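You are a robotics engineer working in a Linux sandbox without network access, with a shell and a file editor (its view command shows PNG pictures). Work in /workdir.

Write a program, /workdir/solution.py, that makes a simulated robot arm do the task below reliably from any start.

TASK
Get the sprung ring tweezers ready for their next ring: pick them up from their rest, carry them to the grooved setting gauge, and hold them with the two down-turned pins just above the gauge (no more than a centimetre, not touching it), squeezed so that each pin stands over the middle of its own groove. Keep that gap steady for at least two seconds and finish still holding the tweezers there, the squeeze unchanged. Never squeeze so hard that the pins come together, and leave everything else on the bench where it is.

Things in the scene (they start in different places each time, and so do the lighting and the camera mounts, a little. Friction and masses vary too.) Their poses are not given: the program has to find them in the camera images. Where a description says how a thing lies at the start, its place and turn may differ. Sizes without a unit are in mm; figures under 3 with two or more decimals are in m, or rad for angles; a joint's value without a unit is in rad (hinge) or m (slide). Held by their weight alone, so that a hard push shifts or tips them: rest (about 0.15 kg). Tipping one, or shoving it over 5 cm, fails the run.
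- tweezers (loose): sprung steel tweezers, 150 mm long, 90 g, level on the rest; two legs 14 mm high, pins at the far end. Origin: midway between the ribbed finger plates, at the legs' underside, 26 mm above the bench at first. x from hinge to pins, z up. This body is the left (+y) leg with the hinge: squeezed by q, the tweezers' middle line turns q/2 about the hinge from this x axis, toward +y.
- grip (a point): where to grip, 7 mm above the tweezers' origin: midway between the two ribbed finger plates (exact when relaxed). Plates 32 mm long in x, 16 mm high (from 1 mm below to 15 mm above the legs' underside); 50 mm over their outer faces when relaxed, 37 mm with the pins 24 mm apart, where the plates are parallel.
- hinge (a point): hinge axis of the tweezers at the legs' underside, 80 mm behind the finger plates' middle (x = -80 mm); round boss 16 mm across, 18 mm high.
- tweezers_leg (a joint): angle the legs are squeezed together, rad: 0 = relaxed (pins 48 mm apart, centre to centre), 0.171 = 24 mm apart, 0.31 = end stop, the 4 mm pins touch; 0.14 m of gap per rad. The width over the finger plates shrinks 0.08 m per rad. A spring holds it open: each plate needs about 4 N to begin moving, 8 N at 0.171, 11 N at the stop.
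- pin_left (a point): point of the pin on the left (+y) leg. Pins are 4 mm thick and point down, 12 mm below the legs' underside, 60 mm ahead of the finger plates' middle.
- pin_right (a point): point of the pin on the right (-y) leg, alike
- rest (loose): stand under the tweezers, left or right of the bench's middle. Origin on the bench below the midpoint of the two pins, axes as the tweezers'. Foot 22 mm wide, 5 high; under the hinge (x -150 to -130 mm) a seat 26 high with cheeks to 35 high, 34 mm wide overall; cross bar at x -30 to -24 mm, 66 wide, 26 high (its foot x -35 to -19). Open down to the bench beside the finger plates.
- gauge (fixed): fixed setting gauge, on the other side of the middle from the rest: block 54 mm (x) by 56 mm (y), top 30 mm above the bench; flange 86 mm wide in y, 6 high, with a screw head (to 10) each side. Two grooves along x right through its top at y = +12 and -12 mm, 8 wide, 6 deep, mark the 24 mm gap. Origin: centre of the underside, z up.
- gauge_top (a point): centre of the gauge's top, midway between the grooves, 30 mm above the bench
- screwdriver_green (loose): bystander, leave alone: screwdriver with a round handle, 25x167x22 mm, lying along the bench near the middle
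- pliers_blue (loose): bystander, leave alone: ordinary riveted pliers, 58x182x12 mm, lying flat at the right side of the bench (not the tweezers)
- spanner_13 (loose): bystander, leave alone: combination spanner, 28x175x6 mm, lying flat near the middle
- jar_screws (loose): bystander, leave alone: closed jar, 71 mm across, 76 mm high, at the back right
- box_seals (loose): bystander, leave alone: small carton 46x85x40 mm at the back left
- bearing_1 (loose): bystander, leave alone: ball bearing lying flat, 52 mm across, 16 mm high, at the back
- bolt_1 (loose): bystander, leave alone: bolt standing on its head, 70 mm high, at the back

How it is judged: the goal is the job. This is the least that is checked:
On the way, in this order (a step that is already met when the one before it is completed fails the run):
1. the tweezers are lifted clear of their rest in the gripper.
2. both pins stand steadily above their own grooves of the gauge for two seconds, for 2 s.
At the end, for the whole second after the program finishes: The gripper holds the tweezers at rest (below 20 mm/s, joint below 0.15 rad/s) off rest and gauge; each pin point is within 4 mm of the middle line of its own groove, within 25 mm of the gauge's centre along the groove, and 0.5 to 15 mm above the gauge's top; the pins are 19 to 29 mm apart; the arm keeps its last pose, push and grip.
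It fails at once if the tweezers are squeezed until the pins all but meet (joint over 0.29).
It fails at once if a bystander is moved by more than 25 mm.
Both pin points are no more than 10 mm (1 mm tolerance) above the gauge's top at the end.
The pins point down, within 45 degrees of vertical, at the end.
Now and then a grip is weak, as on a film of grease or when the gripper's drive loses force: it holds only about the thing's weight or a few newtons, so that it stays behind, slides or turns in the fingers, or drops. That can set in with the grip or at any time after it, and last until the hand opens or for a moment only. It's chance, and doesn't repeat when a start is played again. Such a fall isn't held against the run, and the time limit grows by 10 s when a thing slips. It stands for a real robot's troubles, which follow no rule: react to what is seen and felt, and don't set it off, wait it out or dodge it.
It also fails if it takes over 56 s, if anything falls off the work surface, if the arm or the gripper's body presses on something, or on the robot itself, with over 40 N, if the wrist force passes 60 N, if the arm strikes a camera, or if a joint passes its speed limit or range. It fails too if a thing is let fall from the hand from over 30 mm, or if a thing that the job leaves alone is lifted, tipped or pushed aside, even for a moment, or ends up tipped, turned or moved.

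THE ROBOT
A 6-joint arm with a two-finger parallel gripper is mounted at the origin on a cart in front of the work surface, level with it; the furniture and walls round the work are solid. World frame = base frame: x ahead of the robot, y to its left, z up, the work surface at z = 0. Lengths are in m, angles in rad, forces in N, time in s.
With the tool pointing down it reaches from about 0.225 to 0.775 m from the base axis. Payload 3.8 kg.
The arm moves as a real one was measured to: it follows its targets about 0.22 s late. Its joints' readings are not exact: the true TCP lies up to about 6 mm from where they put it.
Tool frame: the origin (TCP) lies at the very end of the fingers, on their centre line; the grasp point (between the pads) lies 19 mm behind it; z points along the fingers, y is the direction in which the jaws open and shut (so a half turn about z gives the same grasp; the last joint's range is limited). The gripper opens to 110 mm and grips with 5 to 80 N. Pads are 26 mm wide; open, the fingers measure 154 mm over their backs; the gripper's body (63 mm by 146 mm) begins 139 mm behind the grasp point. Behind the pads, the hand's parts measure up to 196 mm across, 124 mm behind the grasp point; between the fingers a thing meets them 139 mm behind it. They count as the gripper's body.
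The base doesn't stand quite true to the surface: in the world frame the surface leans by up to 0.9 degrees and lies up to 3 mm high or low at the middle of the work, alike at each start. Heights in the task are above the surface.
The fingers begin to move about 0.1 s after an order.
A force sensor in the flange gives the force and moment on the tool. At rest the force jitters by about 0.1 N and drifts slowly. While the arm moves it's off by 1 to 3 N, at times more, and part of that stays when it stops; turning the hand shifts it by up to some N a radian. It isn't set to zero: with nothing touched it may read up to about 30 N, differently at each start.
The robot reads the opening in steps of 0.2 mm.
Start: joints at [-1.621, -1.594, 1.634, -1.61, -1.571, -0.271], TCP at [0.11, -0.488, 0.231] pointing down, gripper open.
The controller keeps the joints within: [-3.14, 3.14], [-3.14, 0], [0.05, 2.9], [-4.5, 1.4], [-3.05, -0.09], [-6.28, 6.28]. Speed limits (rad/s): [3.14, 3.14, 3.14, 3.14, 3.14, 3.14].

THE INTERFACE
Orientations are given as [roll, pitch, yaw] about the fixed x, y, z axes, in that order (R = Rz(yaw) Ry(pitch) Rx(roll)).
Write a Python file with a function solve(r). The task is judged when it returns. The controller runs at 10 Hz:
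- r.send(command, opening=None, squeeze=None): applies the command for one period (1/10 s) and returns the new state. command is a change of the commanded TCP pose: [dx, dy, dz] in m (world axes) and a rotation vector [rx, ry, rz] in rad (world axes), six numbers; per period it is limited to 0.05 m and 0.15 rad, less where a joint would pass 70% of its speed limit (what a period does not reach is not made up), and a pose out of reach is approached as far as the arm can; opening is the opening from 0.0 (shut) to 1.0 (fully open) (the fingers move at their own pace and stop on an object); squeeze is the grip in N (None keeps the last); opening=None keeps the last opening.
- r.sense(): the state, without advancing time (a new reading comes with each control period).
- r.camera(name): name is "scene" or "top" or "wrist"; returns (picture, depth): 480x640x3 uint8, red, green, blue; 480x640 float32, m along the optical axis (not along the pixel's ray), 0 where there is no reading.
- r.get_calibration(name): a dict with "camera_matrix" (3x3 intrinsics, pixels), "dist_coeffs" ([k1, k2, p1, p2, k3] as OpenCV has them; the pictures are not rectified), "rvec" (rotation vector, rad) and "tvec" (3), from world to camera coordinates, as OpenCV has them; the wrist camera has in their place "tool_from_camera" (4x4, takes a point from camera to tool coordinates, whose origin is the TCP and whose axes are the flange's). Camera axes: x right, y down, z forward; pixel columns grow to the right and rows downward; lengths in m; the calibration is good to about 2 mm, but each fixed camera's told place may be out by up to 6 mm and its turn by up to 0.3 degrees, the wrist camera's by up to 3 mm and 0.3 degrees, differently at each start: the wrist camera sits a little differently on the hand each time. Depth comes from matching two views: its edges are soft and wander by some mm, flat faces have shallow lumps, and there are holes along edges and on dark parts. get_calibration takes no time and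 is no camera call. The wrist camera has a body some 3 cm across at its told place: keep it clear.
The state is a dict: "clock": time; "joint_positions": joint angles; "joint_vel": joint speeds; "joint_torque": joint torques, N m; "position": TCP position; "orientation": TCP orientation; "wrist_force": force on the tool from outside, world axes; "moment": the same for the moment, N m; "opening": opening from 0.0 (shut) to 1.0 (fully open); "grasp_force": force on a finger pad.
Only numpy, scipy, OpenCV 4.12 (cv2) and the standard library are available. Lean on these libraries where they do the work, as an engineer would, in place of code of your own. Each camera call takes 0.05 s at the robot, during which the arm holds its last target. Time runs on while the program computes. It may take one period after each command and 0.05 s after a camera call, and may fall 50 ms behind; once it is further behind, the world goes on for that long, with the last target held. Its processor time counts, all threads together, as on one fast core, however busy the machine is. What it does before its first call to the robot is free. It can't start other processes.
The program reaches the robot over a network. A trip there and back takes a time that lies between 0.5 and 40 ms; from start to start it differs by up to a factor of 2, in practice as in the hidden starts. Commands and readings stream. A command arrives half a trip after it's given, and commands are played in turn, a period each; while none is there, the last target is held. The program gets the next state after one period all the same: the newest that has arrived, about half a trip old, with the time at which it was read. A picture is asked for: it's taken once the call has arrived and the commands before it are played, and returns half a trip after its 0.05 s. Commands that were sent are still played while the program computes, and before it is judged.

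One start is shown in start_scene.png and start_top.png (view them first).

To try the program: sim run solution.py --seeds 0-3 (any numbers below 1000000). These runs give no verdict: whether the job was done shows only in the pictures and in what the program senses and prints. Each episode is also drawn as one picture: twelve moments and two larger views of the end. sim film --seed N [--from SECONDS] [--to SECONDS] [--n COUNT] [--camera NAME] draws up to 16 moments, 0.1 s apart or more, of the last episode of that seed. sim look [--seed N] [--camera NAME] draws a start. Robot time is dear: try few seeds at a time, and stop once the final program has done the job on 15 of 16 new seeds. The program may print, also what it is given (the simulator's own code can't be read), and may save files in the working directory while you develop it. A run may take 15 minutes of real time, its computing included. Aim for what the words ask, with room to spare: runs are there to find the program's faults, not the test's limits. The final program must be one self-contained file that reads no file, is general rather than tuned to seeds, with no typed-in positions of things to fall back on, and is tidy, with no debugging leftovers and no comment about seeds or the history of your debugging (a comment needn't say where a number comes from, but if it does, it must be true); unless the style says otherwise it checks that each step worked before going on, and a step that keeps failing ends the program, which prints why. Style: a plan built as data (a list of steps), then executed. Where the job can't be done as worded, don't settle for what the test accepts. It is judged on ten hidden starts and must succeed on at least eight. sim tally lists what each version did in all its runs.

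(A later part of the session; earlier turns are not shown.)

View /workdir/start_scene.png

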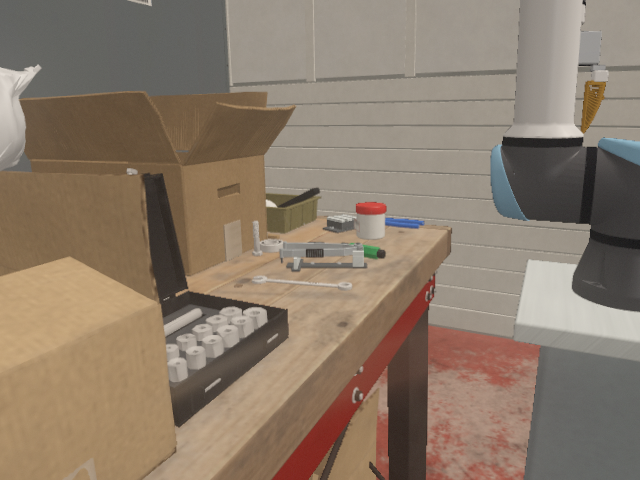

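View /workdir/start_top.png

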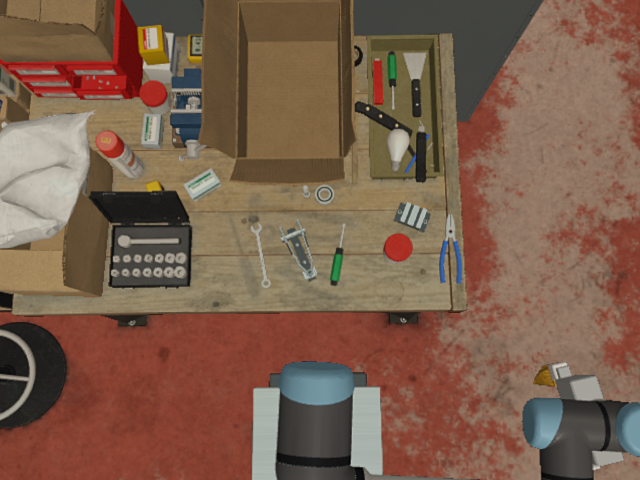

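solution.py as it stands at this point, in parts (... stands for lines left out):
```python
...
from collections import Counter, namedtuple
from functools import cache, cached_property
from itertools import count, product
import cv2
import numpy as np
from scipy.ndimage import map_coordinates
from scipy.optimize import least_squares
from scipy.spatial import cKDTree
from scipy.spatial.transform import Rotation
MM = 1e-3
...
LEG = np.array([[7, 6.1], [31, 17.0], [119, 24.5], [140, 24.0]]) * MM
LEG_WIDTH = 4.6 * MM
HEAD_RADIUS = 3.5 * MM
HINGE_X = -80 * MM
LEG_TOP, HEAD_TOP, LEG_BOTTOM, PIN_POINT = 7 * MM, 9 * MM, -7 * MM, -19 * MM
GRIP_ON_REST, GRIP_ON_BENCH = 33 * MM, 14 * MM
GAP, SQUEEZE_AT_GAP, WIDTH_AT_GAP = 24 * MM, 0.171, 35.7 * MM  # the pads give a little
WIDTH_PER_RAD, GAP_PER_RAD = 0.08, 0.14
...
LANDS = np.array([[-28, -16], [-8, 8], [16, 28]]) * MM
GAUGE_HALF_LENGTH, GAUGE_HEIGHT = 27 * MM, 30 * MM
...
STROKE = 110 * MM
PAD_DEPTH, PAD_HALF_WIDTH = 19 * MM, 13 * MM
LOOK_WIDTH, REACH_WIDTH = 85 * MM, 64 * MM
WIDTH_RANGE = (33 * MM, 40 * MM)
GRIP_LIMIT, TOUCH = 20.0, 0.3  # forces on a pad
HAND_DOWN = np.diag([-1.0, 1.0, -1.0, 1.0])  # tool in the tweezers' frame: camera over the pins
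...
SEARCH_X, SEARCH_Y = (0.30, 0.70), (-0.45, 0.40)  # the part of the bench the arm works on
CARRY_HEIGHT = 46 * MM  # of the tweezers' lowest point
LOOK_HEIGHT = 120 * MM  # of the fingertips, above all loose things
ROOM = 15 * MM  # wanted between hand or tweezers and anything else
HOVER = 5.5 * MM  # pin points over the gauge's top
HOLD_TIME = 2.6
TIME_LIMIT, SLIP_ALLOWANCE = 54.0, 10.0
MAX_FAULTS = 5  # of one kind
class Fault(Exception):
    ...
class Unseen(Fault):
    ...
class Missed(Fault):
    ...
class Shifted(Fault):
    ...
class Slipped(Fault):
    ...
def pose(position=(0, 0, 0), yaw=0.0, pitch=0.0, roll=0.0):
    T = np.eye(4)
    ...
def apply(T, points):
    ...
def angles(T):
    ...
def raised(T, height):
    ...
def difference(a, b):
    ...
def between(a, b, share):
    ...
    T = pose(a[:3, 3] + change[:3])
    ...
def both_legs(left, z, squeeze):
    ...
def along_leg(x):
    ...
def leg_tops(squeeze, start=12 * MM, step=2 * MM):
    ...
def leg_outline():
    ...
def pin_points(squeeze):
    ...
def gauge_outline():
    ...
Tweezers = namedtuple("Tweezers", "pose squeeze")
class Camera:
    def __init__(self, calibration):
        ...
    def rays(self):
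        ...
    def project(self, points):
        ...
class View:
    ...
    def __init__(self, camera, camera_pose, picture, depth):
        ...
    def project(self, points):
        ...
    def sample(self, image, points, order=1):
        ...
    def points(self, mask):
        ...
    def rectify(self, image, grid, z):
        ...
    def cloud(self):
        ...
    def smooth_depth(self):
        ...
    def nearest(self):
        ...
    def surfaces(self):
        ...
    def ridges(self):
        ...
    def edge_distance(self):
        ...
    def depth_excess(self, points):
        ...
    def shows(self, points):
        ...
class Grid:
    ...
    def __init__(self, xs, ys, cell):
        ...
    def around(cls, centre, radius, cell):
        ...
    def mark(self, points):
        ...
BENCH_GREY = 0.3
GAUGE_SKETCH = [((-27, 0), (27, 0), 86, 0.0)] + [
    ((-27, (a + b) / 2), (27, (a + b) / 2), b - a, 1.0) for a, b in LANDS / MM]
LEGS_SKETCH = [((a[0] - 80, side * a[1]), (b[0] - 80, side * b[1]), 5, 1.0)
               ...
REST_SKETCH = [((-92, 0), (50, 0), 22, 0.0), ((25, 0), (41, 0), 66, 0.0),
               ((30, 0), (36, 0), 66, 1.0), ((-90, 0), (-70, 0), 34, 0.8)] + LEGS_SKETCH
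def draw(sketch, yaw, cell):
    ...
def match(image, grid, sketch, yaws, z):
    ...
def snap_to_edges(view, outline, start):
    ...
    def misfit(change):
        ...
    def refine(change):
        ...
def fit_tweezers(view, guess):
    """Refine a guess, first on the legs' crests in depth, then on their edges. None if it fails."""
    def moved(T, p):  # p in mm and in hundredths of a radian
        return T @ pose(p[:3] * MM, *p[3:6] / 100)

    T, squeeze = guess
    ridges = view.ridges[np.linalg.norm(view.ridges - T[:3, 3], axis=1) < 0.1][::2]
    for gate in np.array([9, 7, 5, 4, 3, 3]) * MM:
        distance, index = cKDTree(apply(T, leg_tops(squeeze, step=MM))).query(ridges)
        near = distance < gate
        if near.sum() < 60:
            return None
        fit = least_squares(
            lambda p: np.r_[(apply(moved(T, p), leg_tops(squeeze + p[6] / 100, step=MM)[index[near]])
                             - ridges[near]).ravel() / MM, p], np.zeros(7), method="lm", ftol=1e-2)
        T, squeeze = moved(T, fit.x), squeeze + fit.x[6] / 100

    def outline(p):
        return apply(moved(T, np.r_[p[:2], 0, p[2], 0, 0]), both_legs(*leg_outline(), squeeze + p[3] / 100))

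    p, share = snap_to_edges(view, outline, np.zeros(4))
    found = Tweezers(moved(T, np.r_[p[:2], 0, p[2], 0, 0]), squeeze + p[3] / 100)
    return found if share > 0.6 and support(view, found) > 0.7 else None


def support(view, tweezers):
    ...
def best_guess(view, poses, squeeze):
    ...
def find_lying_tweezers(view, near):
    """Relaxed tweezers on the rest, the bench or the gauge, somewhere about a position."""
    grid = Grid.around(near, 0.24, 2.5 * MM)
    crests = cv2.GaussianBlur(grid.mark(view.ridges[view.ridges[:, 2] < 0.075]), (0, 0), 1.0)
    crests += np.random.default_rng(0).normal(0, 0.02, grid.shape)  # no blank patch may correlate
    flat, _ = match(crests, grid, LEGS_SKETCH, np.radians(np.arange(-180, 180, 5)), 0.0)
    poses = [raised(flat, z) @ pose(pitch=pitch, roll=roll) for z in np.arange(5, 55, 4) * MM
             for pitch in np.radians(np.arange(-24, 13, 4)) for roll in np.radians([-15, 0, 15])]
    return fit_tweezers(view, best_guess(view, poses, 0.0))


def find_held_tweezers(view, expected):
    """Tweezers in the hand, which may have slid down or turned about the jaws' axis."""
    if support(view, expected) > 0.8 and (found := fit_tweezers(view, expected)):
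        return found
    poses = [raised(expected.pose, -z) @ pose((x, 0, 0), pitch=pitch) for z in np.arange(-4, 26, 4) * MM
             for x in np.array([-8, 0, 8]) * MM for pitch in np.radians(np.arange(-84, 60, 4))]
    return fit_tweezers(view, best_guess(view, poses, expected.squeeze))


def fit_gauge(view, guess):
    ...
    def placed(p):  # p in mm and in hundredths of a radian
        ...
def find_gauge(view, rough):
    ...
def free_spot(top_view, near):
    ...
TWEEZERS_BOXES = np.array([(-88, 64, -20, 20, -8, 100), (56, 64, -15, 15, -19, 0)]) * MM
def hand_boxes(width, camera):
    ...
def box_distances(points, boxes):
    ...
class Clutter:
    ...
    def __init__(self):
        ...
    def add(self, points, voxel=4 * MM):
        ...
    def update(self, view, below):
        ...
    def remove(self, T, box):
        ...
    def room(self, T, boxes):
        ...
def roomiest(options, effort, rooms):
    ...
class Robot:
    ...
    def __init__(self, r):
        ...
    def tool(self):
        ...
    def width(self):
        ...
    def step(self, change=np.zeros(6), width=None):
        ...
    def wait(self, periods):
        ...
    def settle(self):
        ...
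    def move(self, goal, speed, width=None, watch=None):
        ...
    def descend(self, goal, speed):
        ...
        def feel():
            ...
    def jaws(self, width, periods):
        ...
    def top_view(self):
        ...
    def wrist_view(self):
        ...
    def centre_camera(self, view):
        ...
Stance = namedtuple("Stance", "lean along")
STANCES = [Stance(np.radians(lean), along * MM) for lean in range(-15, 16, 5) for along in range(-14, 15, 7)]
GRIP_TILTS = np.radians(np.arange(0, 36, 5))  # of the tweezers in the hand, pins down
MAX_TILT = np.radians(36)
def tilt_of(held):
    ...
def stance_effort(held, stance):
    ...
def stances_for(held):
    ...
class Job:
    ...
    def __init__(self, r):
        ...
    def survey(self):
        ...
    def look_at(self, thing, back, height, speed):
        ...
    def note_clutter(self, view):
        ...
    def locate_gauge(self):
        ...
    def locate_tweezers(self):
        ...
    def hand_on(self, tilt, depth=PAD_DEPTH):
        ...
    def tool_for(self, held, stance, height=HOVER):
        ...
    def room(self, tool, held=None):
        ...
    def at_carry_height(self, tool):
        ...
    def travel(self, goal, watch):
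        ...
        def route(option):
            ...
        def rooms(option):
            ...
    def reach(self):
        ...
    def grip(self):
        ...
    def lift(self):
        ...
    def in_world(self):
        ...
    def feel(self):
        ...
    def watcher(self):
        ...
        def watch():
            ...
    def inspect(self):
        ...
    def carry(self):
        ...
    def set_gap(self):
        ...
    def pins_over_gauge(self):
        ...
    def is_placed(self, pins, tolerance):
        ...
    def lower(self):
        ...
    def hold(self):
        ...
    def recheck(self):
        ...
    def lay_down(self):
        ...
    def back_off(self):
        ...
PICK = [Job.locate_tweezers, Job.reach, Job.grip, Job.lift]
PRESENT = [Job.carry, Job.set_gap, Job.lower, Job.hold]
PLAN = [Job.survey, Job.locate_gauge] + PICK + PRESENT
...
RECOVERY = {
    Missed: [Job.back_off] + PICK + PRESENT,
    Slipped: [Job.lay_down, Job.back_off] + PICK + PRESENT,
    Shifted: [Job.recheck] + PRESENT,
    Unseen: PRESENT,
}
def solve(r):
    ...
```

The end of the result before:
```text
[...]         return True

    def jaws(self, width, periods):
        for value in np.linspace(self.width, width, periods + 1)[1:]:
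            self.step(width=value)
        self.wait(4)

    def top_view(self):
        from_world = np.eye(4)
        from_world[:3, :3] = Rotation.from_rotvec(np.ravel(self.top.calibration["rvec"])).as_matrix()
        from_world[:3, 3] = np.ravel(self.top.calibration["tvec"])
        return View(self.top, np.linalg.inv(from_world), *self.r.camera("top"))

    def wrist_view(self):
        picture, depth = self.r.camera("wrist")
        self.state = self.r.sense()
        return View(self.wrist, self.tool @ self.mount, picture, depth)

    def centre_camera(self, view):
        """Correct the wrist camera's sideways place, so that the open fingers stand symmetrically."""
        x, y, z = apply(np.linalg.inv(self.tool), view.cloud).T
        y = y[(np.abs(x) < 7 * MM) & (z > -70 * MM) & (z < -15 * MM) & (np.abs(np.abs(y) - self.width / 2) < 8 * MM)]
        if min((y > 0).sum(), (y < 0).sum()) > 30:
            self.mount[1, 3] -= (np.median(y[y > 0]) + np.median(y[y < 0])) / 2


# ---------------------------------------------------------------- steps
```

```bash
cd /workdir; sim run solution.py --seeds 5000-5007 | grep -v -e drawn -e printed
```

```text
seed 5000: ran (21.72 s, 0.73 s of it while the program computed)
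  peaks (forces smoothed over 0.04 s; joint_speed as a share of its limit): {'wrist_N': 1.42, 'joint_speed': 0.24}
    pin points in the gauge's frame, mm: [[0.1, 11.9, 5.5], [0.1, -12.1, 5.5]]
    done after 20.4 s
seed 5001: ran (22.64 s, 0.67 s of it while the program computed)
  peaks (forces smoothed over 0.04 s; joint_speed as a share of its limit): {'wrist_N': 1.28, 'joint_speed': 0.36}
    pin points in the gauge's frame, mm: [[-0.1, 12.1, 5.6], [-0.1, -12.4, 5.6]]
    done after 21.3 s
seed 5002: ran (21.64 s, 0.42 s of it while the program computed)
  peaks (forces smoothed over 0.04 s; joint_speed as a share of its limit): {'wrist_N': 1.28, 'joint_speed': 0.23}
    pin points in the gauge's frame, mm: [[-0.3, 12.1, 5.5], [-0.3, -12.0, 5.4]]
    done after 20.3 s
seed 5003: ran (23.57 s, 0.6 s of it while the program computed)
  peaks (forces smoothed over 0.04 s; joint_speed as a share of its limit): {'wrist_N': 1.34, 'joint_speed': 0.37}
    pin points in the gauge's frame, mm: [[-0.2, 12.0, 5.5], [-0.2, -12.2, 5.3]]
    done after 22.2 s
seed 5004: ran (22.86 s, 0.68 s of it while the program computed)
  peaks (forces smoothed over 0.04 s; joint_speed as a share of its limit): {'wrist_N': 1.37, 'joint_speed': 0.34}
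    pin points in the gauge's frame, mm: [[-6.9, 11.4, 5.5], [-6.9, -12.3, 5.6]]
    done after 21.5 s
seed 5005: ran (22.05 s, 0.58 s of it while the program computed)
  peaks (forces smoothed over 0.04 s; joint_speed as a share of its limit): {'wrist_N': 1.17, 'joint_speed': 0.33}
    pin points in the gauge's frame, mm: [[-0.1, 12.0, 5.7], [-0.1, -12.1, 5.5]]
    done after 20.7 s
seed 5006: ran (22.2 s, 0.73 s of it while the program computed)
  peaks (forces smoothed over 0.04 s; joint_speed as a share of its limit): {'wrist_N': 1.17, 'joint_speed': 0.27}
    pin points in the gauge's frame, mm: [[-0.3, 12.0, 5.5], [-0.2, -11.8, 5.3]]
    done after 20.9 s
seed 5007: ran (24.9 s, 0.78 s of it while the program computed)
  peaks (forces smoothed over 0.04 s; joint_speed as a share of its limit): {'wrist_N': 1.29, 'joint_speed': 0.26}
    pin points in the gauge's frame, mm: [[0.0, 12.1, 5.4], [0.0, -12.0, 5.4]]
    done after 23.6 s
8 run
```

```bash
cd /workdir; sim run solution.py --seeds 5008-5015 | grep -v -e drawn -e printed; python3 -c "
import cv2,glob,numpy as np,os
o=[]
for s in range(5000,5016):
    I=cv2.imread(max(glob.glob(f'pics/film_*_{s}.png'),key=os.path.getmtime))[675:]
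    a=cv2.resize(I[30:380,:600],(480,280)); cv2.putText(a,str(s),(5,270),0,.7,(255,255,255),2); o.append(a)
cv2.imwrite('m.png',np.vstack([np.hstack(o[i:i+4]) for i in range(0,16,4)]))"; sim tally
```

View /workdir/m.png

```text
seed 5008: ran (21.81 s, 0.73 s of it while the program computed)
  peaks (forces smoothed over 0.04 s; joint_speed as a share of its limit): {'wrist_N': 1.38, 'joint_speed': 0.26}
    pin points in the gauge's frame, mm: [[-0.1, 11.5, 5.4], [-0.2, -12.2, 5.4]]
    done after 20.5 s
seed 5009: ran (23.57 s, 0.59 s of it while the program computed)
  peaks (forces smoothed over 0.04 s; joint_speed as a share of its limit): {'wrist_N': 1.51, 'joint_speed': 0.3}
    pin points in the gauge's frame, mm: [[-0.2, 12.2, 5.4], [-0.1, -12.3, 5.3]]
    done after 22.2 s
seed 5010: ran (22.02 s, 0.61 s of it while the program computed)
  peaks (forces smoothed over 0.04 s; joint_speed as a share of its limit): {'wrist_N': 1.33, 'joint_speed': 0.19}
    pin points in the gauge's frame, mm: [[-0.3, 11.9, 5.3], [-0.2, -12.1, 5.5]]
    done after 20.7 s
seed 5011: ran (22.79 s, 0.67 s of it while the program computed)
  peaks (forces smoothed over 0.04 s; joint_speed as a share of its limit): {'wrist_N': 1.22, 'joint_speed': 0.34}
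    pin points in the gauge's frame, mm: [[-0.3, 12.0, 5.3], [-0.2, -11.8, 5.2]]
    done after 21.4 s
seed 5012: ran (24.41 s, 0.78 s of it while the program computed)
  peaks (forces smoothed over 0.04 s; joint_speed as a share of its limit): {'wrist_N': 1.3, 'joint_speed': 0.26}
    pin points in the gauge's frame, mm: [[0.1, 12.0, 5.4], [0.0, -12.4, 5.6]]
    done after 23.1 s
seed 5013: ran (22.19 s, 0.66 s of it while the program computed)
  peaks (forces smoothed over 0.04 s; joint_speed as a share of its limit): {'wrist_N': 1.23, 'joint_speed': 0.28}
    pin points in the gauge's frame, mm: [[-0.2, 12.0, 5.6], [-0.1, -12.1, 5.4]]
    done after 20.8 s
seed 5014: ran (23.05 s, 0.82 s of it while the program computed)
  peaks (forces smoothed over 0.04 s; joint_speed as a share of its limit): {'wrist_N': 1.37, 'joint_speed': 0.34}
    5.8 s, locate_tweezers: the wrist camera does not show the tweezers lying upright
    pin points in the gauge's frame, mm: [[-0.2, 12.3, 5.4], [-0.1, -12.4, 5.4]]
    done after 21.7 s
seed 5015: ran (24.23 s, 0.7 s of it while the program computed)
  peaks (forces smoothed over 0.04 s; joint_speed as a share of its limit): {'wrist_N': 1.27, 'joint_speed': 0.28}
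    pin points in the gauge's frame, mm: [[-0.3, 12.1, 5.5], [-0.3, -12.0, 5.5]]
    done after 22.9 s
8 run
versions 1-5: 11 runs
version 6, dev.py: 1 runs, on seeds 3; peak wrist force 5 N, highest fall 5 mm, largest shift of a thing to be left alone 0 mm
version 7, dev.py: 8 runs, on seeds 10-17; peak wrist force 19 N, highest fall 0 mm, largest shift of a thing to be left alone 1 mm
version 8, dev.py: 4 runs, on seeds 14,116,136,139; peak wrist force 2 N, highest fall 4 mm, largest shift of a thing to be left alone 0 mm
version 9, dev.py: 4 runs, on seeds 14,116,136,139; peak wrist force 1 N, highest fall 0 mm, largest shift of a thing to be left alone 0 mm
version 10, dev.py: 5 runs, on seeds 14,107,115-116,139; peak wrist force 2 N, highest fall 0 mm, largest shift of a thing to be left alone 0 mm
version 11, dev.py: 1 runs, on seeds 4; peak wrist force 1 N, highest fall 8 mm, largest shift of a thing to be left alone 0 mm
version 12, dev.py: 1 runs, on seeds 2; peak wrist force 18 N, highest fall 0 mm, largest shift of a thing to be left alone 0 mm
version 13, dev.py: 1 runs, on seeds 5; peak wrist force 1 N, highest fall 4 mm, largest shift of a thing to be left alone 0 mm
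version 14, dev.py: 1 runs, on seeds 6; peak wrist force 1 N, highest fall 0 mm, largest shift of a thing to be left alone 0 mm
version 15, dev.py: 1 runs, on seeds 3; peak wrist force 1 N, highest fall 6 mm, largest shift of a thing to be left alone 0 mm
version 16, dev.py: 1 runs, on seeds 5; peak wrist force 2 N, highest fall 1 mm, largest shift of a thing to be left alone 0 mm
version 17, solution.py as it stands: 16 runs, on seeds 5000-5015; peak wrist force 2 N, highest fall 0 mm, largest shift of a thing to be left alone 0 mm
```

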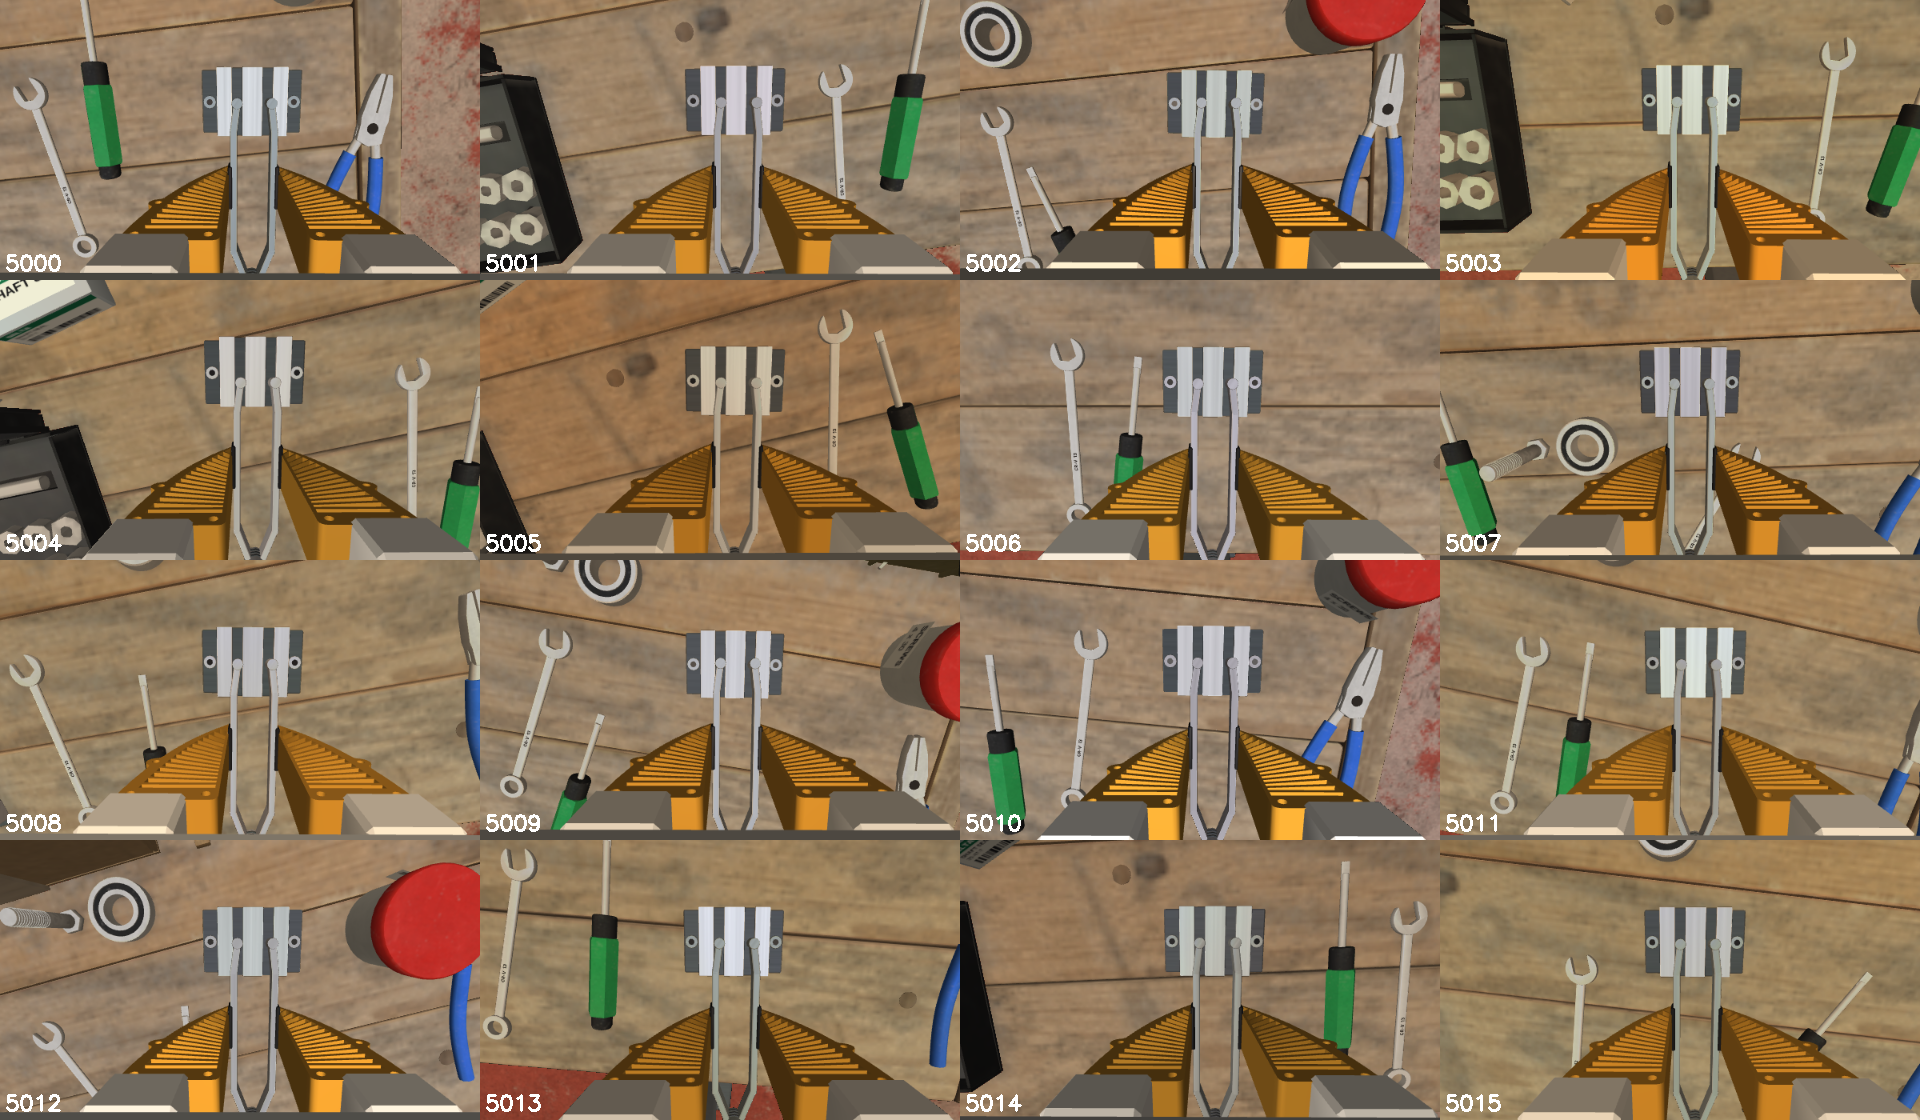

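```bash
cd /workdir; python3 - <<'E'
import pickle
from solution import *
for f,k in (('p1','a'),('p2','a'),('p1','b'),('p1','c')):
    (im,d),s,c=pickle.load(open(f'd/{f}.pkl','rb'))[k]; tool=pose(s['position'],*s['orientation'][::-1])
    v=View(Camera(c),tool@c['tool_from_camera'],im,d); t=find_lying_tweezers(v,np.array([.48,-.15,0]))
    e=v.depth_excess(apply(t.pose,leg_tops(t.squeeze,start=.105)))*1e3
    print(round(s['position'][2],2),support(v,t),np.percentile(e,[5,50,95]).round(1))
E
rm -rf dev.py h?.py probe.py an*.py off.py cl.py mk.py v1.py l.txt m*.png o?.png d __pycache__; ls; grep -n -i -E "seed|debug|open\(" solution.py; sim tally | tail -1
```

```text
pics
solution.py
start_scene.png
start_top.png
version 17, solution.py as it stands: 16 runs, on seeds 5000-5015; peak wrist force 2 N, highest fall 0 mm, largest shift of a thing to be left alone 0 mm
Traceback (most recent call last):
  File "<stdin>", line 6, in <module>
AttributeError: 'NoneType' object has no attribute 'pose'
```

```bash
cd /workdir; mkdir -p d; (cat solution.py; cat <<'E'

import pickle
def solve(r):
    j=Job(r); j.survey(); j.locate_gauge(); F=[]
    for h,b in ((.12,.03),(.12,.03),(.14,0)):
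        v=j.look_at(j.lying,b,h,.3); F.append((v.camera.calibration,v.pose,v.picture,v.depth,j.lying))
    pickle.dump(F,open('d/l_%d.pkl'%(j.gauge[0,3]*1e4),'wb'))
E
) > dev.py; sim run dev.py --seeds 1,5014,5 | grep ran
cat > off.py <<'E'
import pickle,glob,solution as S
from solution import *
np.set_printoptions(precision=1,suppress=True)
om=S.match;osn=S.snap_to_edges;osu=S.support;L=[]
def m(*a):
    o=om(*a); L.append(('m',o[0][:2,3]*1e3,round(np.degrees(angles(o[0])[2])),round(o[1],2))); global IM; IM=a[0]; return o
def sn(*a): o=osn(*a); L.append(('edge',round(float(o[1]),2))); return o
def su(*a): o=osu(*a); L.append(('sup',round(float(o),2))); return o
S.match,S.snap_to_edges,S.support=m,sn,su
out=[]
for f in sorted(glob.glob('d/l_*')):
  row=[]
  for c,P,im,d,ly in pickle.load(open(f,'rb')):
    for off in ([0,0,0],[.001,.001,0]):
        L.clear(); t=find_lying_tweezers(View(Camera(c),P,im,d),ly[:3,3]+off); print(f,ly[:2,3]*1e3,t is not None,L)
    row.append(cv2.resize(np.clip(IM[::-1,::-1]*255,0,255).astype('u1'),(500,500)))
  out.append(np.hstack(row))
cv2.imwrite('m.png',np.vstack(out))
E
python3 off.py
```

View /workdir/m.png

```text
seed 1: ran (8.41 s)
seed 5014: ran (8.48 s, 0.07 s of it while the program computed)
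seed 5: ran (8.41 s)
d/l_5178.pkl [ 485.9 -268.4] True [('m', array([ 483.4, -268.4]), -5, 0.82), ('edge', 1.0), ('sup', 1.0)]
d/l_5178.pkl [ 485.9 -268.4] True [('m', array([ 486.9, -269.9]), -5, 0.78), ('edge', 1.0), ('sup', 1.0)]
d/l_5178.pkl [ 485.9 -268.4] True [('m', array([ 483.4, -268.4]), -5, 0.81), ('edge', 1.0), ('sup', 1.0)]
d/l_5178.pkl [ 485.9 -268.4] True [('m', array([ 481.9, -267.4]), -5, 0.76), ('edge', 1.0), ('sup', 1.0)]
d/l_5178.pkl [ 485.9 -268.4] True [('m', array([ 483.4, -268.4]), -5, 0.79), ('edge', 1.0), ('sup', 1.0)]
d/l_5178.pkl [ 485.9 -268.4] True [('m', array([ 481.9, -267.4]), -5, 0.76), ('edge', 1.0), ('sup', 1.0)]
d/l_5249.pkl [ 451. -199.] True [('m', array([ 451., -199.]), 5, 0.73), ('edge', 1.0), ('sup', 1.0)]
d/l_5249.pkl [ 451. -199.] False [('m', array([ 447. , -320.5]), 170, 0.74), ('edge', 0.58)]
d/l_5249.pkl [ 451. -199.] False [('m', array([ 448.5, -321.5]), 175, 0.72), ('edge', 0.54)]
d/l_5249.pkl [ 451. -199.] False [('m', array([ 447. , -320.5]), 170, 0.72), ('edge', 0.55)]
d/l_5249.pkl [ 451. -199.] True [('m', array([ 448.5, -199. ]), 5, 0.73), ('edge', 1.0), ('sup', 1.0)]
d/l_5249.pkl [ 451. -199.] True [('m', array([ 452., -198.]), 5, 0.67), ('edge', 1.0), ('sup', 1.0)]
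d/l_5510.pkl [ 481.  -154.8] True [('m', array([ 478.5, -154.8]), -15, 0.81), ('edge', 1.0), ('sup', 1.0)]
d/l_5510.pkl [ 481.  -154.8] True [('m', array([ 482. , -156.3]), -15, 0.77), ('edge', 1.0), ('sup', 1.0)]
d/l_5510.pkl [ 481.  -154.8] True [('m', array([ 478.5, -154.8]), -15, 0.8), ('edge', 1.0), ('sup', 1.0)]
d/l_5510.pkl [ 481.  -154.8] True [('m', array([ 477. , -153.8]), -15, 0.78), ('edge', 1.0), ('sup', 1.0)]
d/l_5510.pkl [ 481.  -154.8] False [('m', array([ 443.5, -344.8]), 170, 0.77), ('edge', 0.61), ('sup', 0.44)]
d/l_5510.pkl [ 481.  -154.8] True [('m', array([ 477. , -153.8]), -15, 0.77), ('edge', 1.0), ('sup', 0.97)]
```

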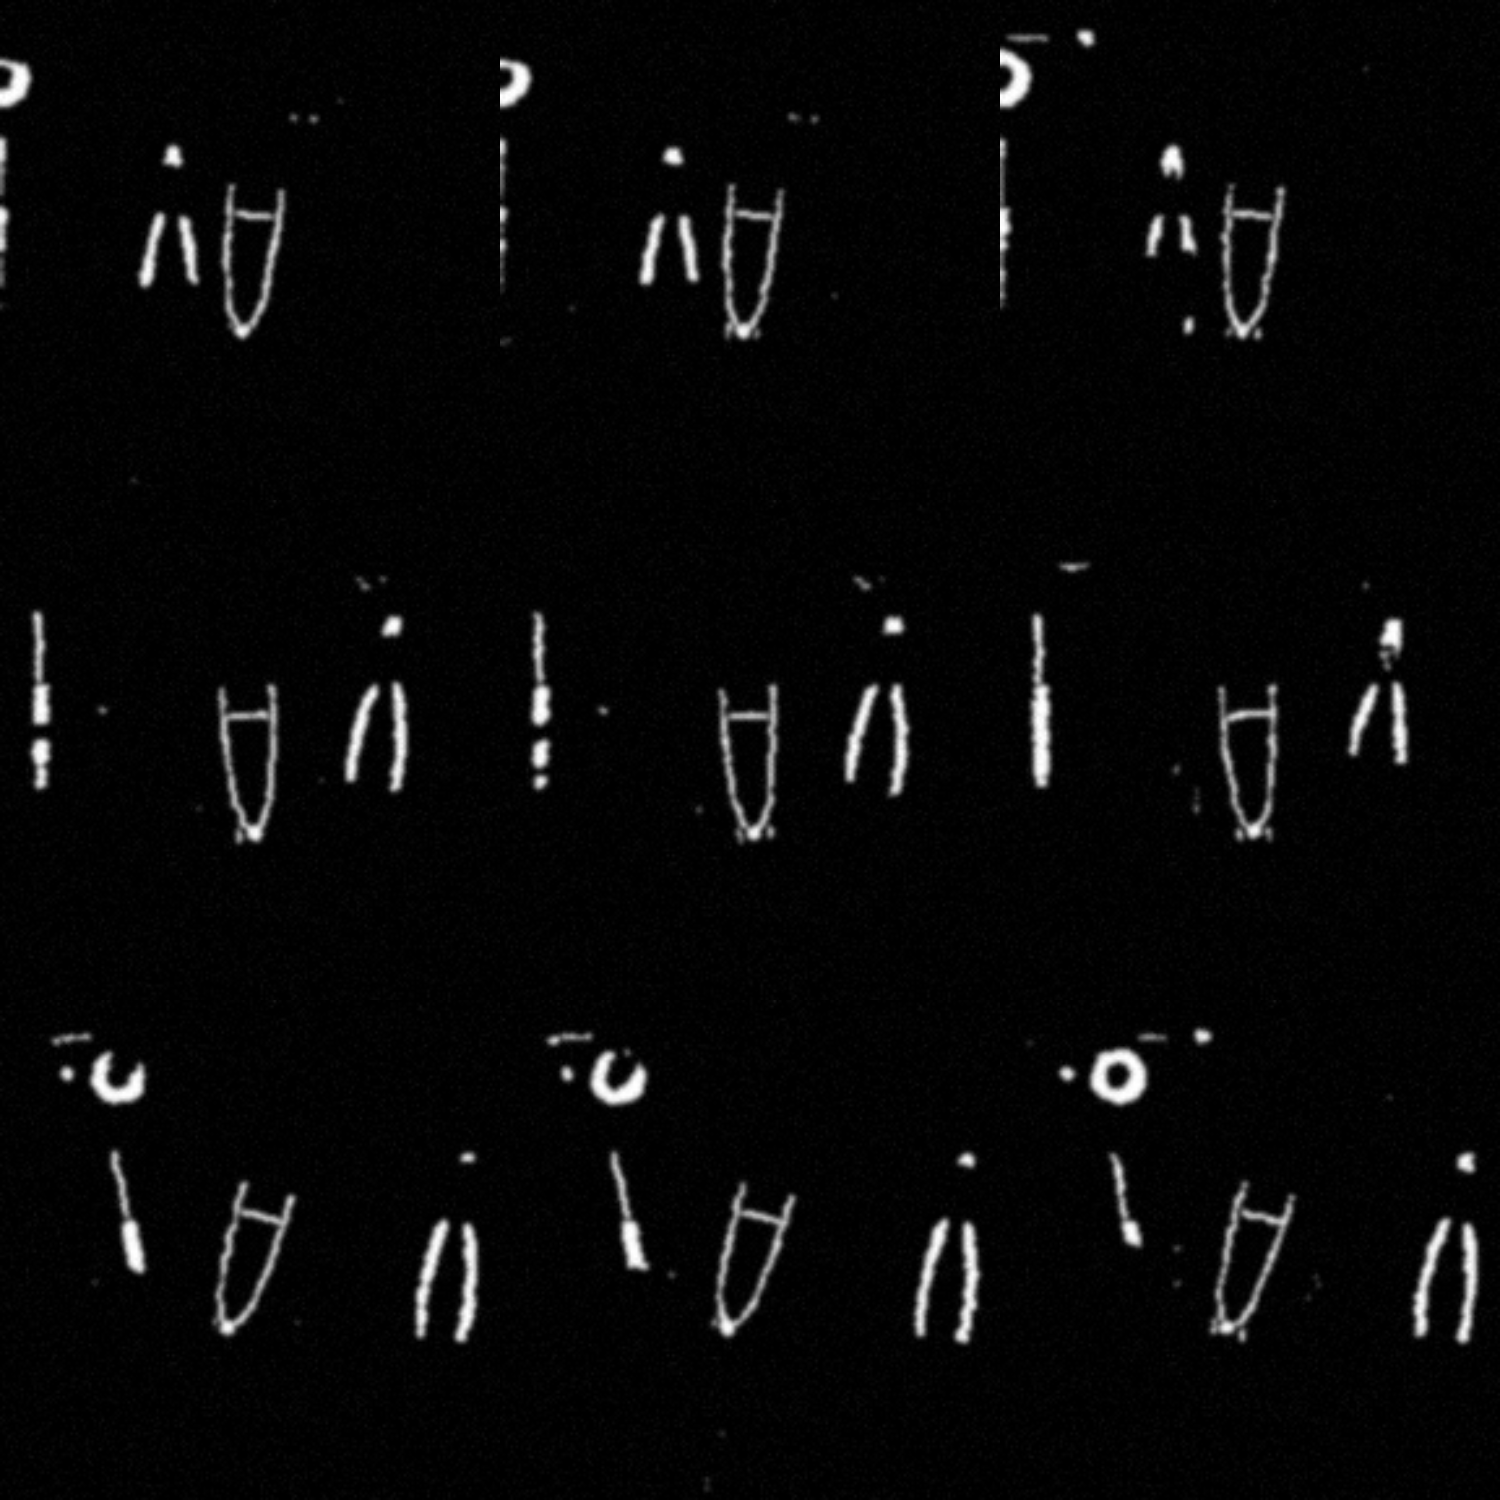

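```bash
cd /workdir; python3 - <<'E'
s=open('solution.py').read()
a=s.index("    crests = cv2.GaussianBlur(grid.mark(view.ridges"); b=s.index("def find_held_tweezers")
s=s[:a]+'''    marks = grid.mark(view.ridges[view.ridges[:, 2] < 0.075])
    noise = np.random.default_rng(0).normal(0, 0.02, grid.shape)  # no blank patch may correlate
    for _ in range(3):
        crests = cv2.GaussianBlur(marks, (0, 0), 1.0) + noise
        flat, _ = match(crests, grid, LEGS_SKETCH, np.radians(np.arange(-180, 180, 5)), 0.0)
        poses = [raised(flat, z) @ pose(pitch=pitch, roll=roll) for z in np.arange(5, 55, 4) * MM
                 for pitch in np.radians(np.arange(-24, 13, 4)) for roll in np.radians([-15, 0, 15])]
        found = fit_tweezers(view, best_guess(view, poses, 0.0))
        if found and abs(found.squeeze) < 0.05:
            return found
        # A look-alike, such as the pliers' handles: wipe it out and take the next best.
        marks[cv2.dilate(grid.mark(apply(flat, leg_tops(0.0))), np.ones((7, 7), np.uint8)) > 0] = 0
    return None


'''+s[b:]
assert s.count("share > 0.6 and")==1
s=s.replace("share > 0.6 and","share > 0.8 and")
open('solution.py','w').write(s)
E
python3 off.py | cut -c1-220
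```

```text
d/l_5178.pkl [ 485.9 -268.4] True [('m', array([ 483.4, -268.4]), -5, 0.82), ('edge', 1.0), ('sup', 1.0)]
d/l_5178.pkl [ 485.9 -268.4] True [('m', array([ 486.9, -269.9]), -5, 0.78), ('edge', 1.0), ('sup', 1.0)]
d/l_5178.pkl [ 485.9 -268.4] True [('m', array([ 483.4, -268.4]), -5, 0.81), ('edge', 1.0), ('sup', 1.0)]
d/l_5178.pkl [ 485.9 -268.4] True [('m', array([ 481.9, -267.4]), -5, 0.76), ('edge', 1.0), ('sup', 1.0)]
d/l_5178.pkl [ 485.9 -268.4] True [('m', array([ 483.4, -268.4]), -5, 0.79), ('edge', 1.0), ('sup', 1.0)]
d/l_5178.pkl [ 485.9 -268.4] True [('m', array([ 481.9, -267.4]), -5, 0.76), ('edge', 1.0), ('sup', 1.0)]
d/l_5249.pkl [ 451. -199.] True [('m', array([ 451., -199.]), 5, 0.73), ('edge', 1.0), ('sup', 1.0)]
d/l_5249.pkl [ 451. -199.] True [('m', array([ 447. , -320.5]), 170, 0.74), ('edge', 0.58), ('m', array([ 452., -198.]), 5, 0.72), ('edge', 1.0), ('sup', 1.0)]
d/l_5249.pkl [ 451. -199.] True [('m', array([ 448.5, -321.5]), 175, 0.72), ('edge', 0.54), ('m', array([ 448.5, -199. ]), 5, 0.69), ('edge', 1.0), ('sup', 1.0)]
d/l_5249.pkl [ 451. -199.] True [('m', array([ 447. , -320.5]), 170, 0.72), ('edge', 0.55), ('m', array([ 452., -198.]), 5, 0.7), ('edge', 1.0), ('sup', 1.0)]
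d/l_5249.pkl [ 451. -199.] True [('m', array([ 448.5, -199. ]), 5, 0.73), ('edge', 1.0), ('sup', 1.0)]
d/l_5249.pkl [ 451. -199.] True [('m', array([ 452., -198.]), 5, 0.67), ('edge', 1.0), ('sup', 1.0)]
d/l_5510.pkl [ 481.  -154.8] True [('m', array([ 478.5, -154.8]), -15, 0.81), ('edge', 1.0), ('sup', 1.0)]
d/l_5510.pkl [ 481.  -154.8] True [('m', array([ 482. , -156.3]), -15, 0.77), ('edge', 1.0), ('sup', 1.0)]
d/l_5510.pkl [ 481.  -154.8] True [('m', array([ 478.5, -154.8]), -15, 0.8), ('edge', 1.0), ('sup', 1.0)]
d/l_5510.pkl [ 481.  -154.8] True [('m', array([ 477. , -153.8]), -15, 0.78), ('edge', 1.0), ('sup', 1.0)]
d/l_5510.pkl [ 481.  -154.8] True [('m', array([ 443.5, -344.8]), 170, 0.77), ('edge', 0.61), ('m', array([ 478.5, -154.8]), -15, 0.76), ('edge', 1.0), ('sup', 0.97)]
d/l_5510.pkl [ 481.  -154.8] True [('m', array([ 477. , -153.8]), -15, 0.77), ('edge', 1.0), ('sup', 0.97)]
```

```bash
cd /workdir; sim run solution.py --seeds 7000-7007 | grep -v -e drawn -e printed
```

```text
seed 7000: ran (26.27 s, 0.75 s of it while the program computed)
  peaks (forces smoothed over 0.04 s; joint_speed as a share of its limit): {'wrist_N': 1.46, 'joint_speed': 0.36}
    pin points in the gauge's frame, mm: [[-0.3, 11.9, 5.4], [-0.3, -12.0, 5.2]]
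    done after 24.9 s
seed 7001: ran (21.0 s, 0.53 s of it while the program computed)
  peaks (forces smoothed over 0.04 s; joint_speed as a share of its limit): {'wrist_N': 1.32, 'joint_speed': 0.24}
    pin points in the gauge's frame, mm: [[-0.0, 12.1, 5.7], [-0.1, -12.4, 5.6]]
    done after 19.6 s
seed 7002: ran (20.64 s, 0.61 s of it while the program computed)
  peaks (forces smoothed over 0.04 s; joint_speed as a share of its limit): {'wrist_N': 1.23, 'joint_speed': 0.27}
    pin points in the gauge's frame, mm: [[0.1, 11.8, 5.4], [0.1, -12.4, 5.4]]
    done after 19.3 s
seed 7003: ran (22.33 s, 0.65 s of it while the program computed)
  peaks (forces smoothed over 0.04 s; joint_speed as a share of its limit): {'wrist_N': 1.27, 'joint_speed': 0.32}
    pin points in the gauge's frame, mm: [[-0.3, 11.9, 5.5], [-0.2, -12.1, 5.4]]
    done after 21.0 s
seed 7004: ran (21.38 s, 0.67 s of it while the program computed)
  peaks (forces smoothed over 0.04 s; joint_speed as a share of its limit): {'wrist_N': 1.16, 'joint_speed': 0.3}
    pin points in the gauge's frame, mm: [[-0.8, 12.1, 5.4], [-0.7, -12.0, 5.2]]
    done after 20.0 s
seed 7005: ran (21.57 s, 0.6 s of it while the program computed)
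  peaks (forces smoothed over 0.04 s; joint_speed as a share of its limit): {'wrist_N': 1.35, 'joint_speed': 0.32}
    pin points in the gauge's frame, mm: [[-0.1, 12.4, 5.3], [-0.2, -12.2, 5.3]]
    done after 20.2 s
seed 7006: ran (21.53 s, 0.65 s of it while the program computed)
  peaks (forces smoothed over 0.04 s; joint_speed as a share of its limit): {'wrist_N': 1.28, 'joint_speed': 0.23}
    pin points in the gauge's frame, mm: [[-0.3, 12.2, 5.6], [-0.3, -12.3, 5.6]]
    done after 20.2 s
seed 7007: ran (21.25 s, 0.33 s of it while the program computed)
  peaks (forces smoothed over 0.04 s; joint_speed as a share of its limit): {'wrist_N': 1.26, 'joint_speed': 0.29}
    pin points in the gauge's frame, mm: [[-0.0, 11.8, 5.4], [-0.0, -12.2, 5.3]]
    done after 19.9 s
8 run
```

```bash
cd /workdir; sim run solution.py --seeds 7008-7015 | grep -v -e drawn -e printed; python3 -c "
import cv2,glob,numpy as np,os
o=[]
for s in range(7000,7016):
    I=cv2.imread(max(glob.glob(f'pics/film_*_{s}.png'),key=os.path.getmtime))[675:]
    a=cv2.resize(I[30:380,:600],(480,280)); cv2.putText(a,str(s),(5,270),0,.7,(255,255,255),2); o.append(a)
cv2.imwrite('pics/final.png',np.vstack([np.hstack(o[i:i+4]) for i in range(0,16,4)]))"; sim tally | tail -3
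```

View /workdir/pics/final.png

```text
seed 7008: ran (24.56 s, 0.68 s of it while the program computed)
  peaks (forces smoothed over 0.04 s; joint_speed as a share of its limit): {'wrist_N': 1.51, 'joint_speed': 0.24}
    pin points in the gauge's frame, mm: [[-0.2, 12.1, 5.4], [-0.1, -11.9, 5.5]]
    done after 23.3 s
seed 7009: ran (22.92 s, 0.35 s of it while the program computed)
  peaks (forces smoothed over 0.04 s; joint_speed as a share of its limit): {'wrist_N': 1.29, 'joint_speed': 0.3}
    pin points in the gauge's frame, mm: [[-0.3, 11.8, 5.4], [-0.2, -12.1, 5.6]]
    done after 21.6 s
seed 7010: ran (21.37 s, 0.45 s of it while the program computed)
  peaks (forces smoothed over 0.04 s; joint_speed as a share of its limit): {'wrist_N': 1.22, 'joint_speed': 0.28}
    pin points in the gauge's frame, mm: [[-0.3, 12.0, 5.4], [-0.3, -12.0, 5.4]]
    done after 20.1 s
seed 7011: ran (20.28 s, 0.32 s of it while the program computed)
  peaks (forces smoothed over 0.04 s; joint_speed as a share of its limit): {'wrist_N': 1.33, 'joint_speed': 0.27}
    pin points in the gauge's frame, mm: [[-0.2, 12.1, 5.4], [-0.1, -12.2, 5.4]]
    done after 19.0 s
seed 7012: ran (20.99 s, 0.22 s of it while the program computed)
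  peaks (forces smoothed over 0.04 s; joint_speed as a share of its limit): {'wrist_N': 1.3, 'joint_speed': 0.23}
    pin points in the gauge's frame, mm: [[-0.2, 12.3, 5.5], [-0.1, -12.3, 5.3]]
    done after 19.7 s
seed 7013: ran (22.74 s, 0.27 s of it while the program computed)
  peaks (forces smoothed over 0.04 s; joint_speed as a share of its limit): {'wrist_N': 1.14, 'joint_speed': 0.35}
    pin points in the gauge's frame, mm: [[0.0, 12.4, 5.6], [0.1, -12.2, 5.4]]
    done after 21.4 s
seed 7014: ran (23.67 s, 0.31 s of it while the program computed)
  peaks (forces smoothed over 0.04 s; joint_speed as a share of its limit): {'wrist_N': 1.17, 'joint_speed': 0.38}
    pin points in the gauge's frame, mm: [[-0.1, 12.0, 5.4], [-0.2, -12.4, 5.4]]
    done after 22.4 s
seed 7015: ran (23.85 s, 0.33 s of it while the program computed)
  peaks (forces smoothed over 0.04 s; joint_speed as a share of its limit): {'wrist_N': 1.46, 'joint_speed': 0.25}
    pin points in the gauge's frame, mm: [[-0.0, 12.2, 5.4], [0.0, -12.0, 5.4]]
    done after 22.5 s
8 run
version 17, solution.py: 16 runs, on seeds 5000-5015; peak wrist force 2 N, highest fall 0 mm, largest shift of a thing to be left alone 0 mm
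version 18, dev.py: 3 runs, on seeds 1,5,5014; peak wrist force 1 N, highest fall 0 mm, largest shift of a thing to be left alone 0 mm
version 19, solution.py as it stands: 16 runs, on seeds 7000-7015; peak wrist force 2 N, highest fall 0 mm, largest shift of a thing to be left alone 0 mm
```

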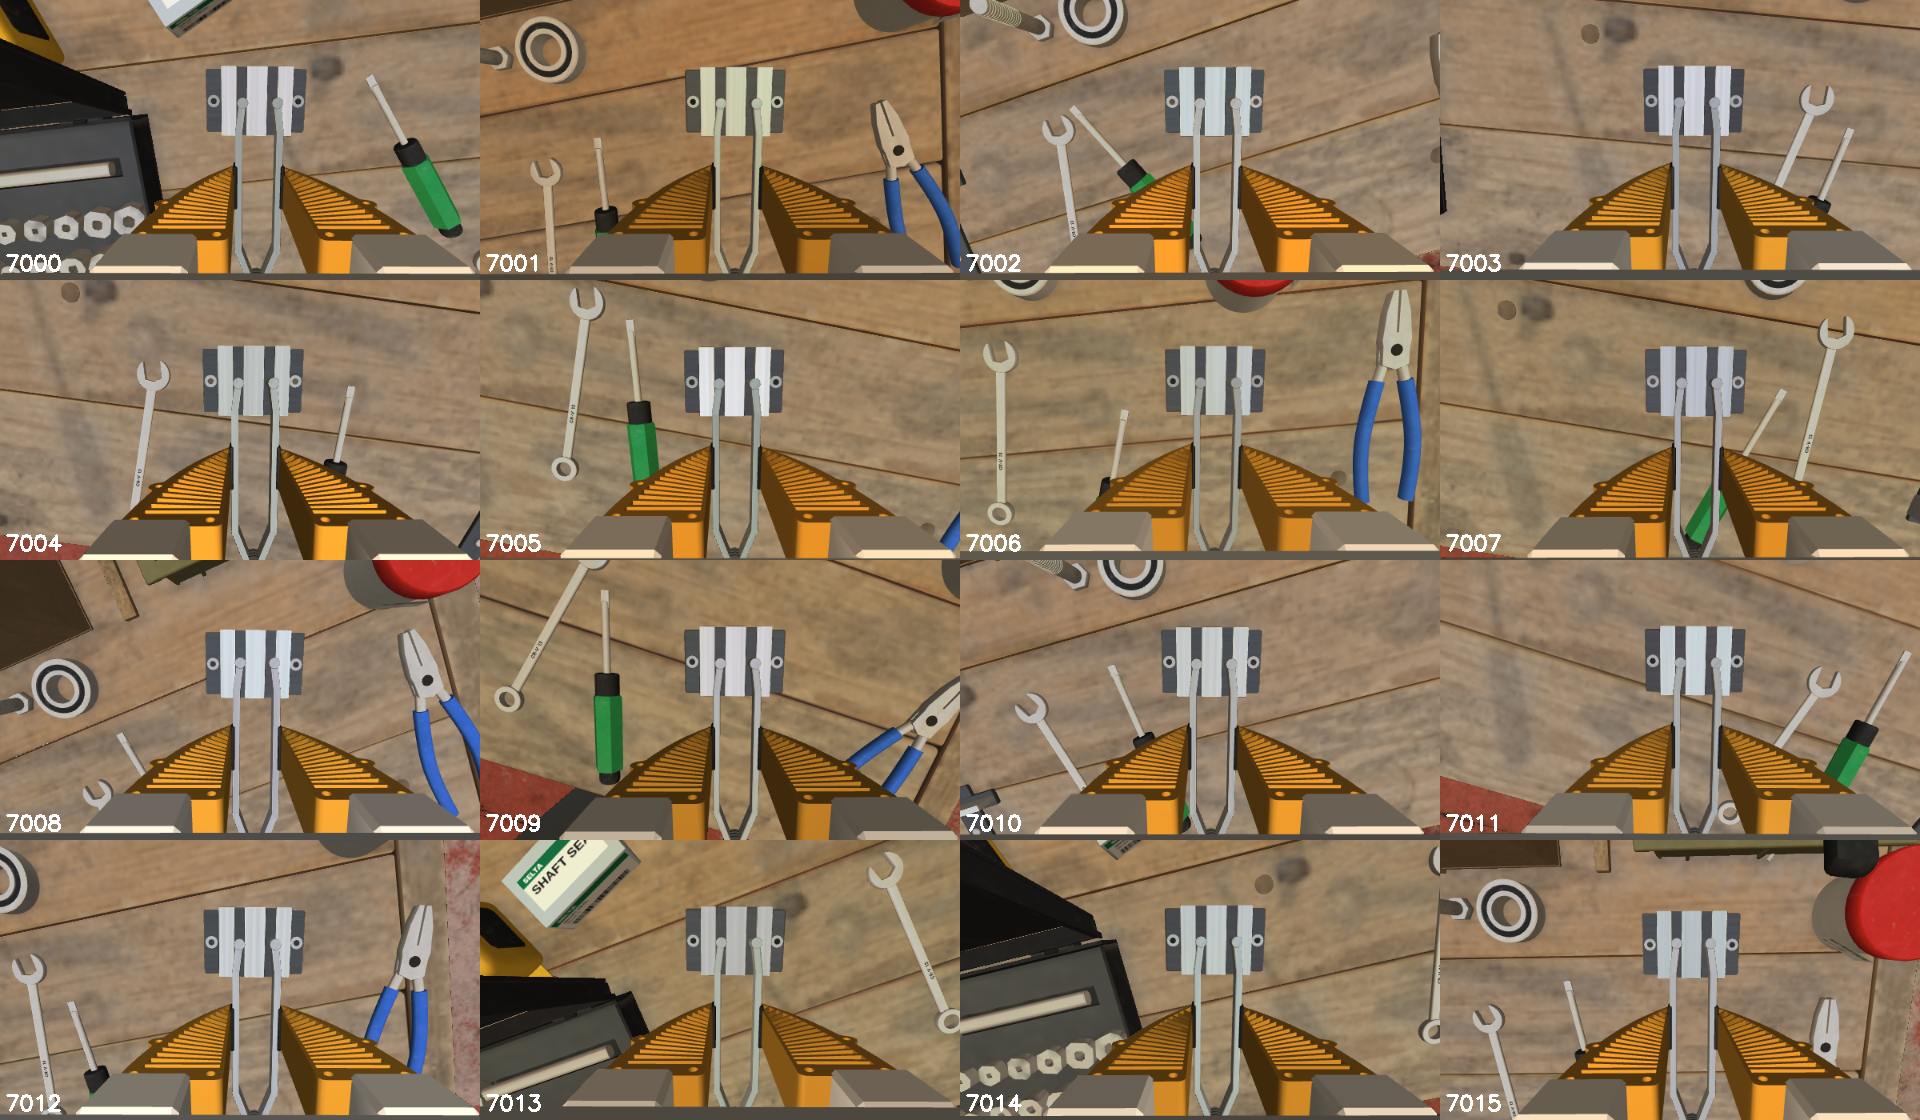

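```bash
cd /workdir; rm -rf dev.py off.py m.png d __pycache__; ls; sim tally | tail -1
```

```text
pics
solution.py
start_scene.png
start_top.png
version 19, solution.py as it stands: 16 runs, on seeds 7000-7015; peak wrist force 2 N, highest fall 0 mm, largest shift of a thing to be left alone 0 mm
```

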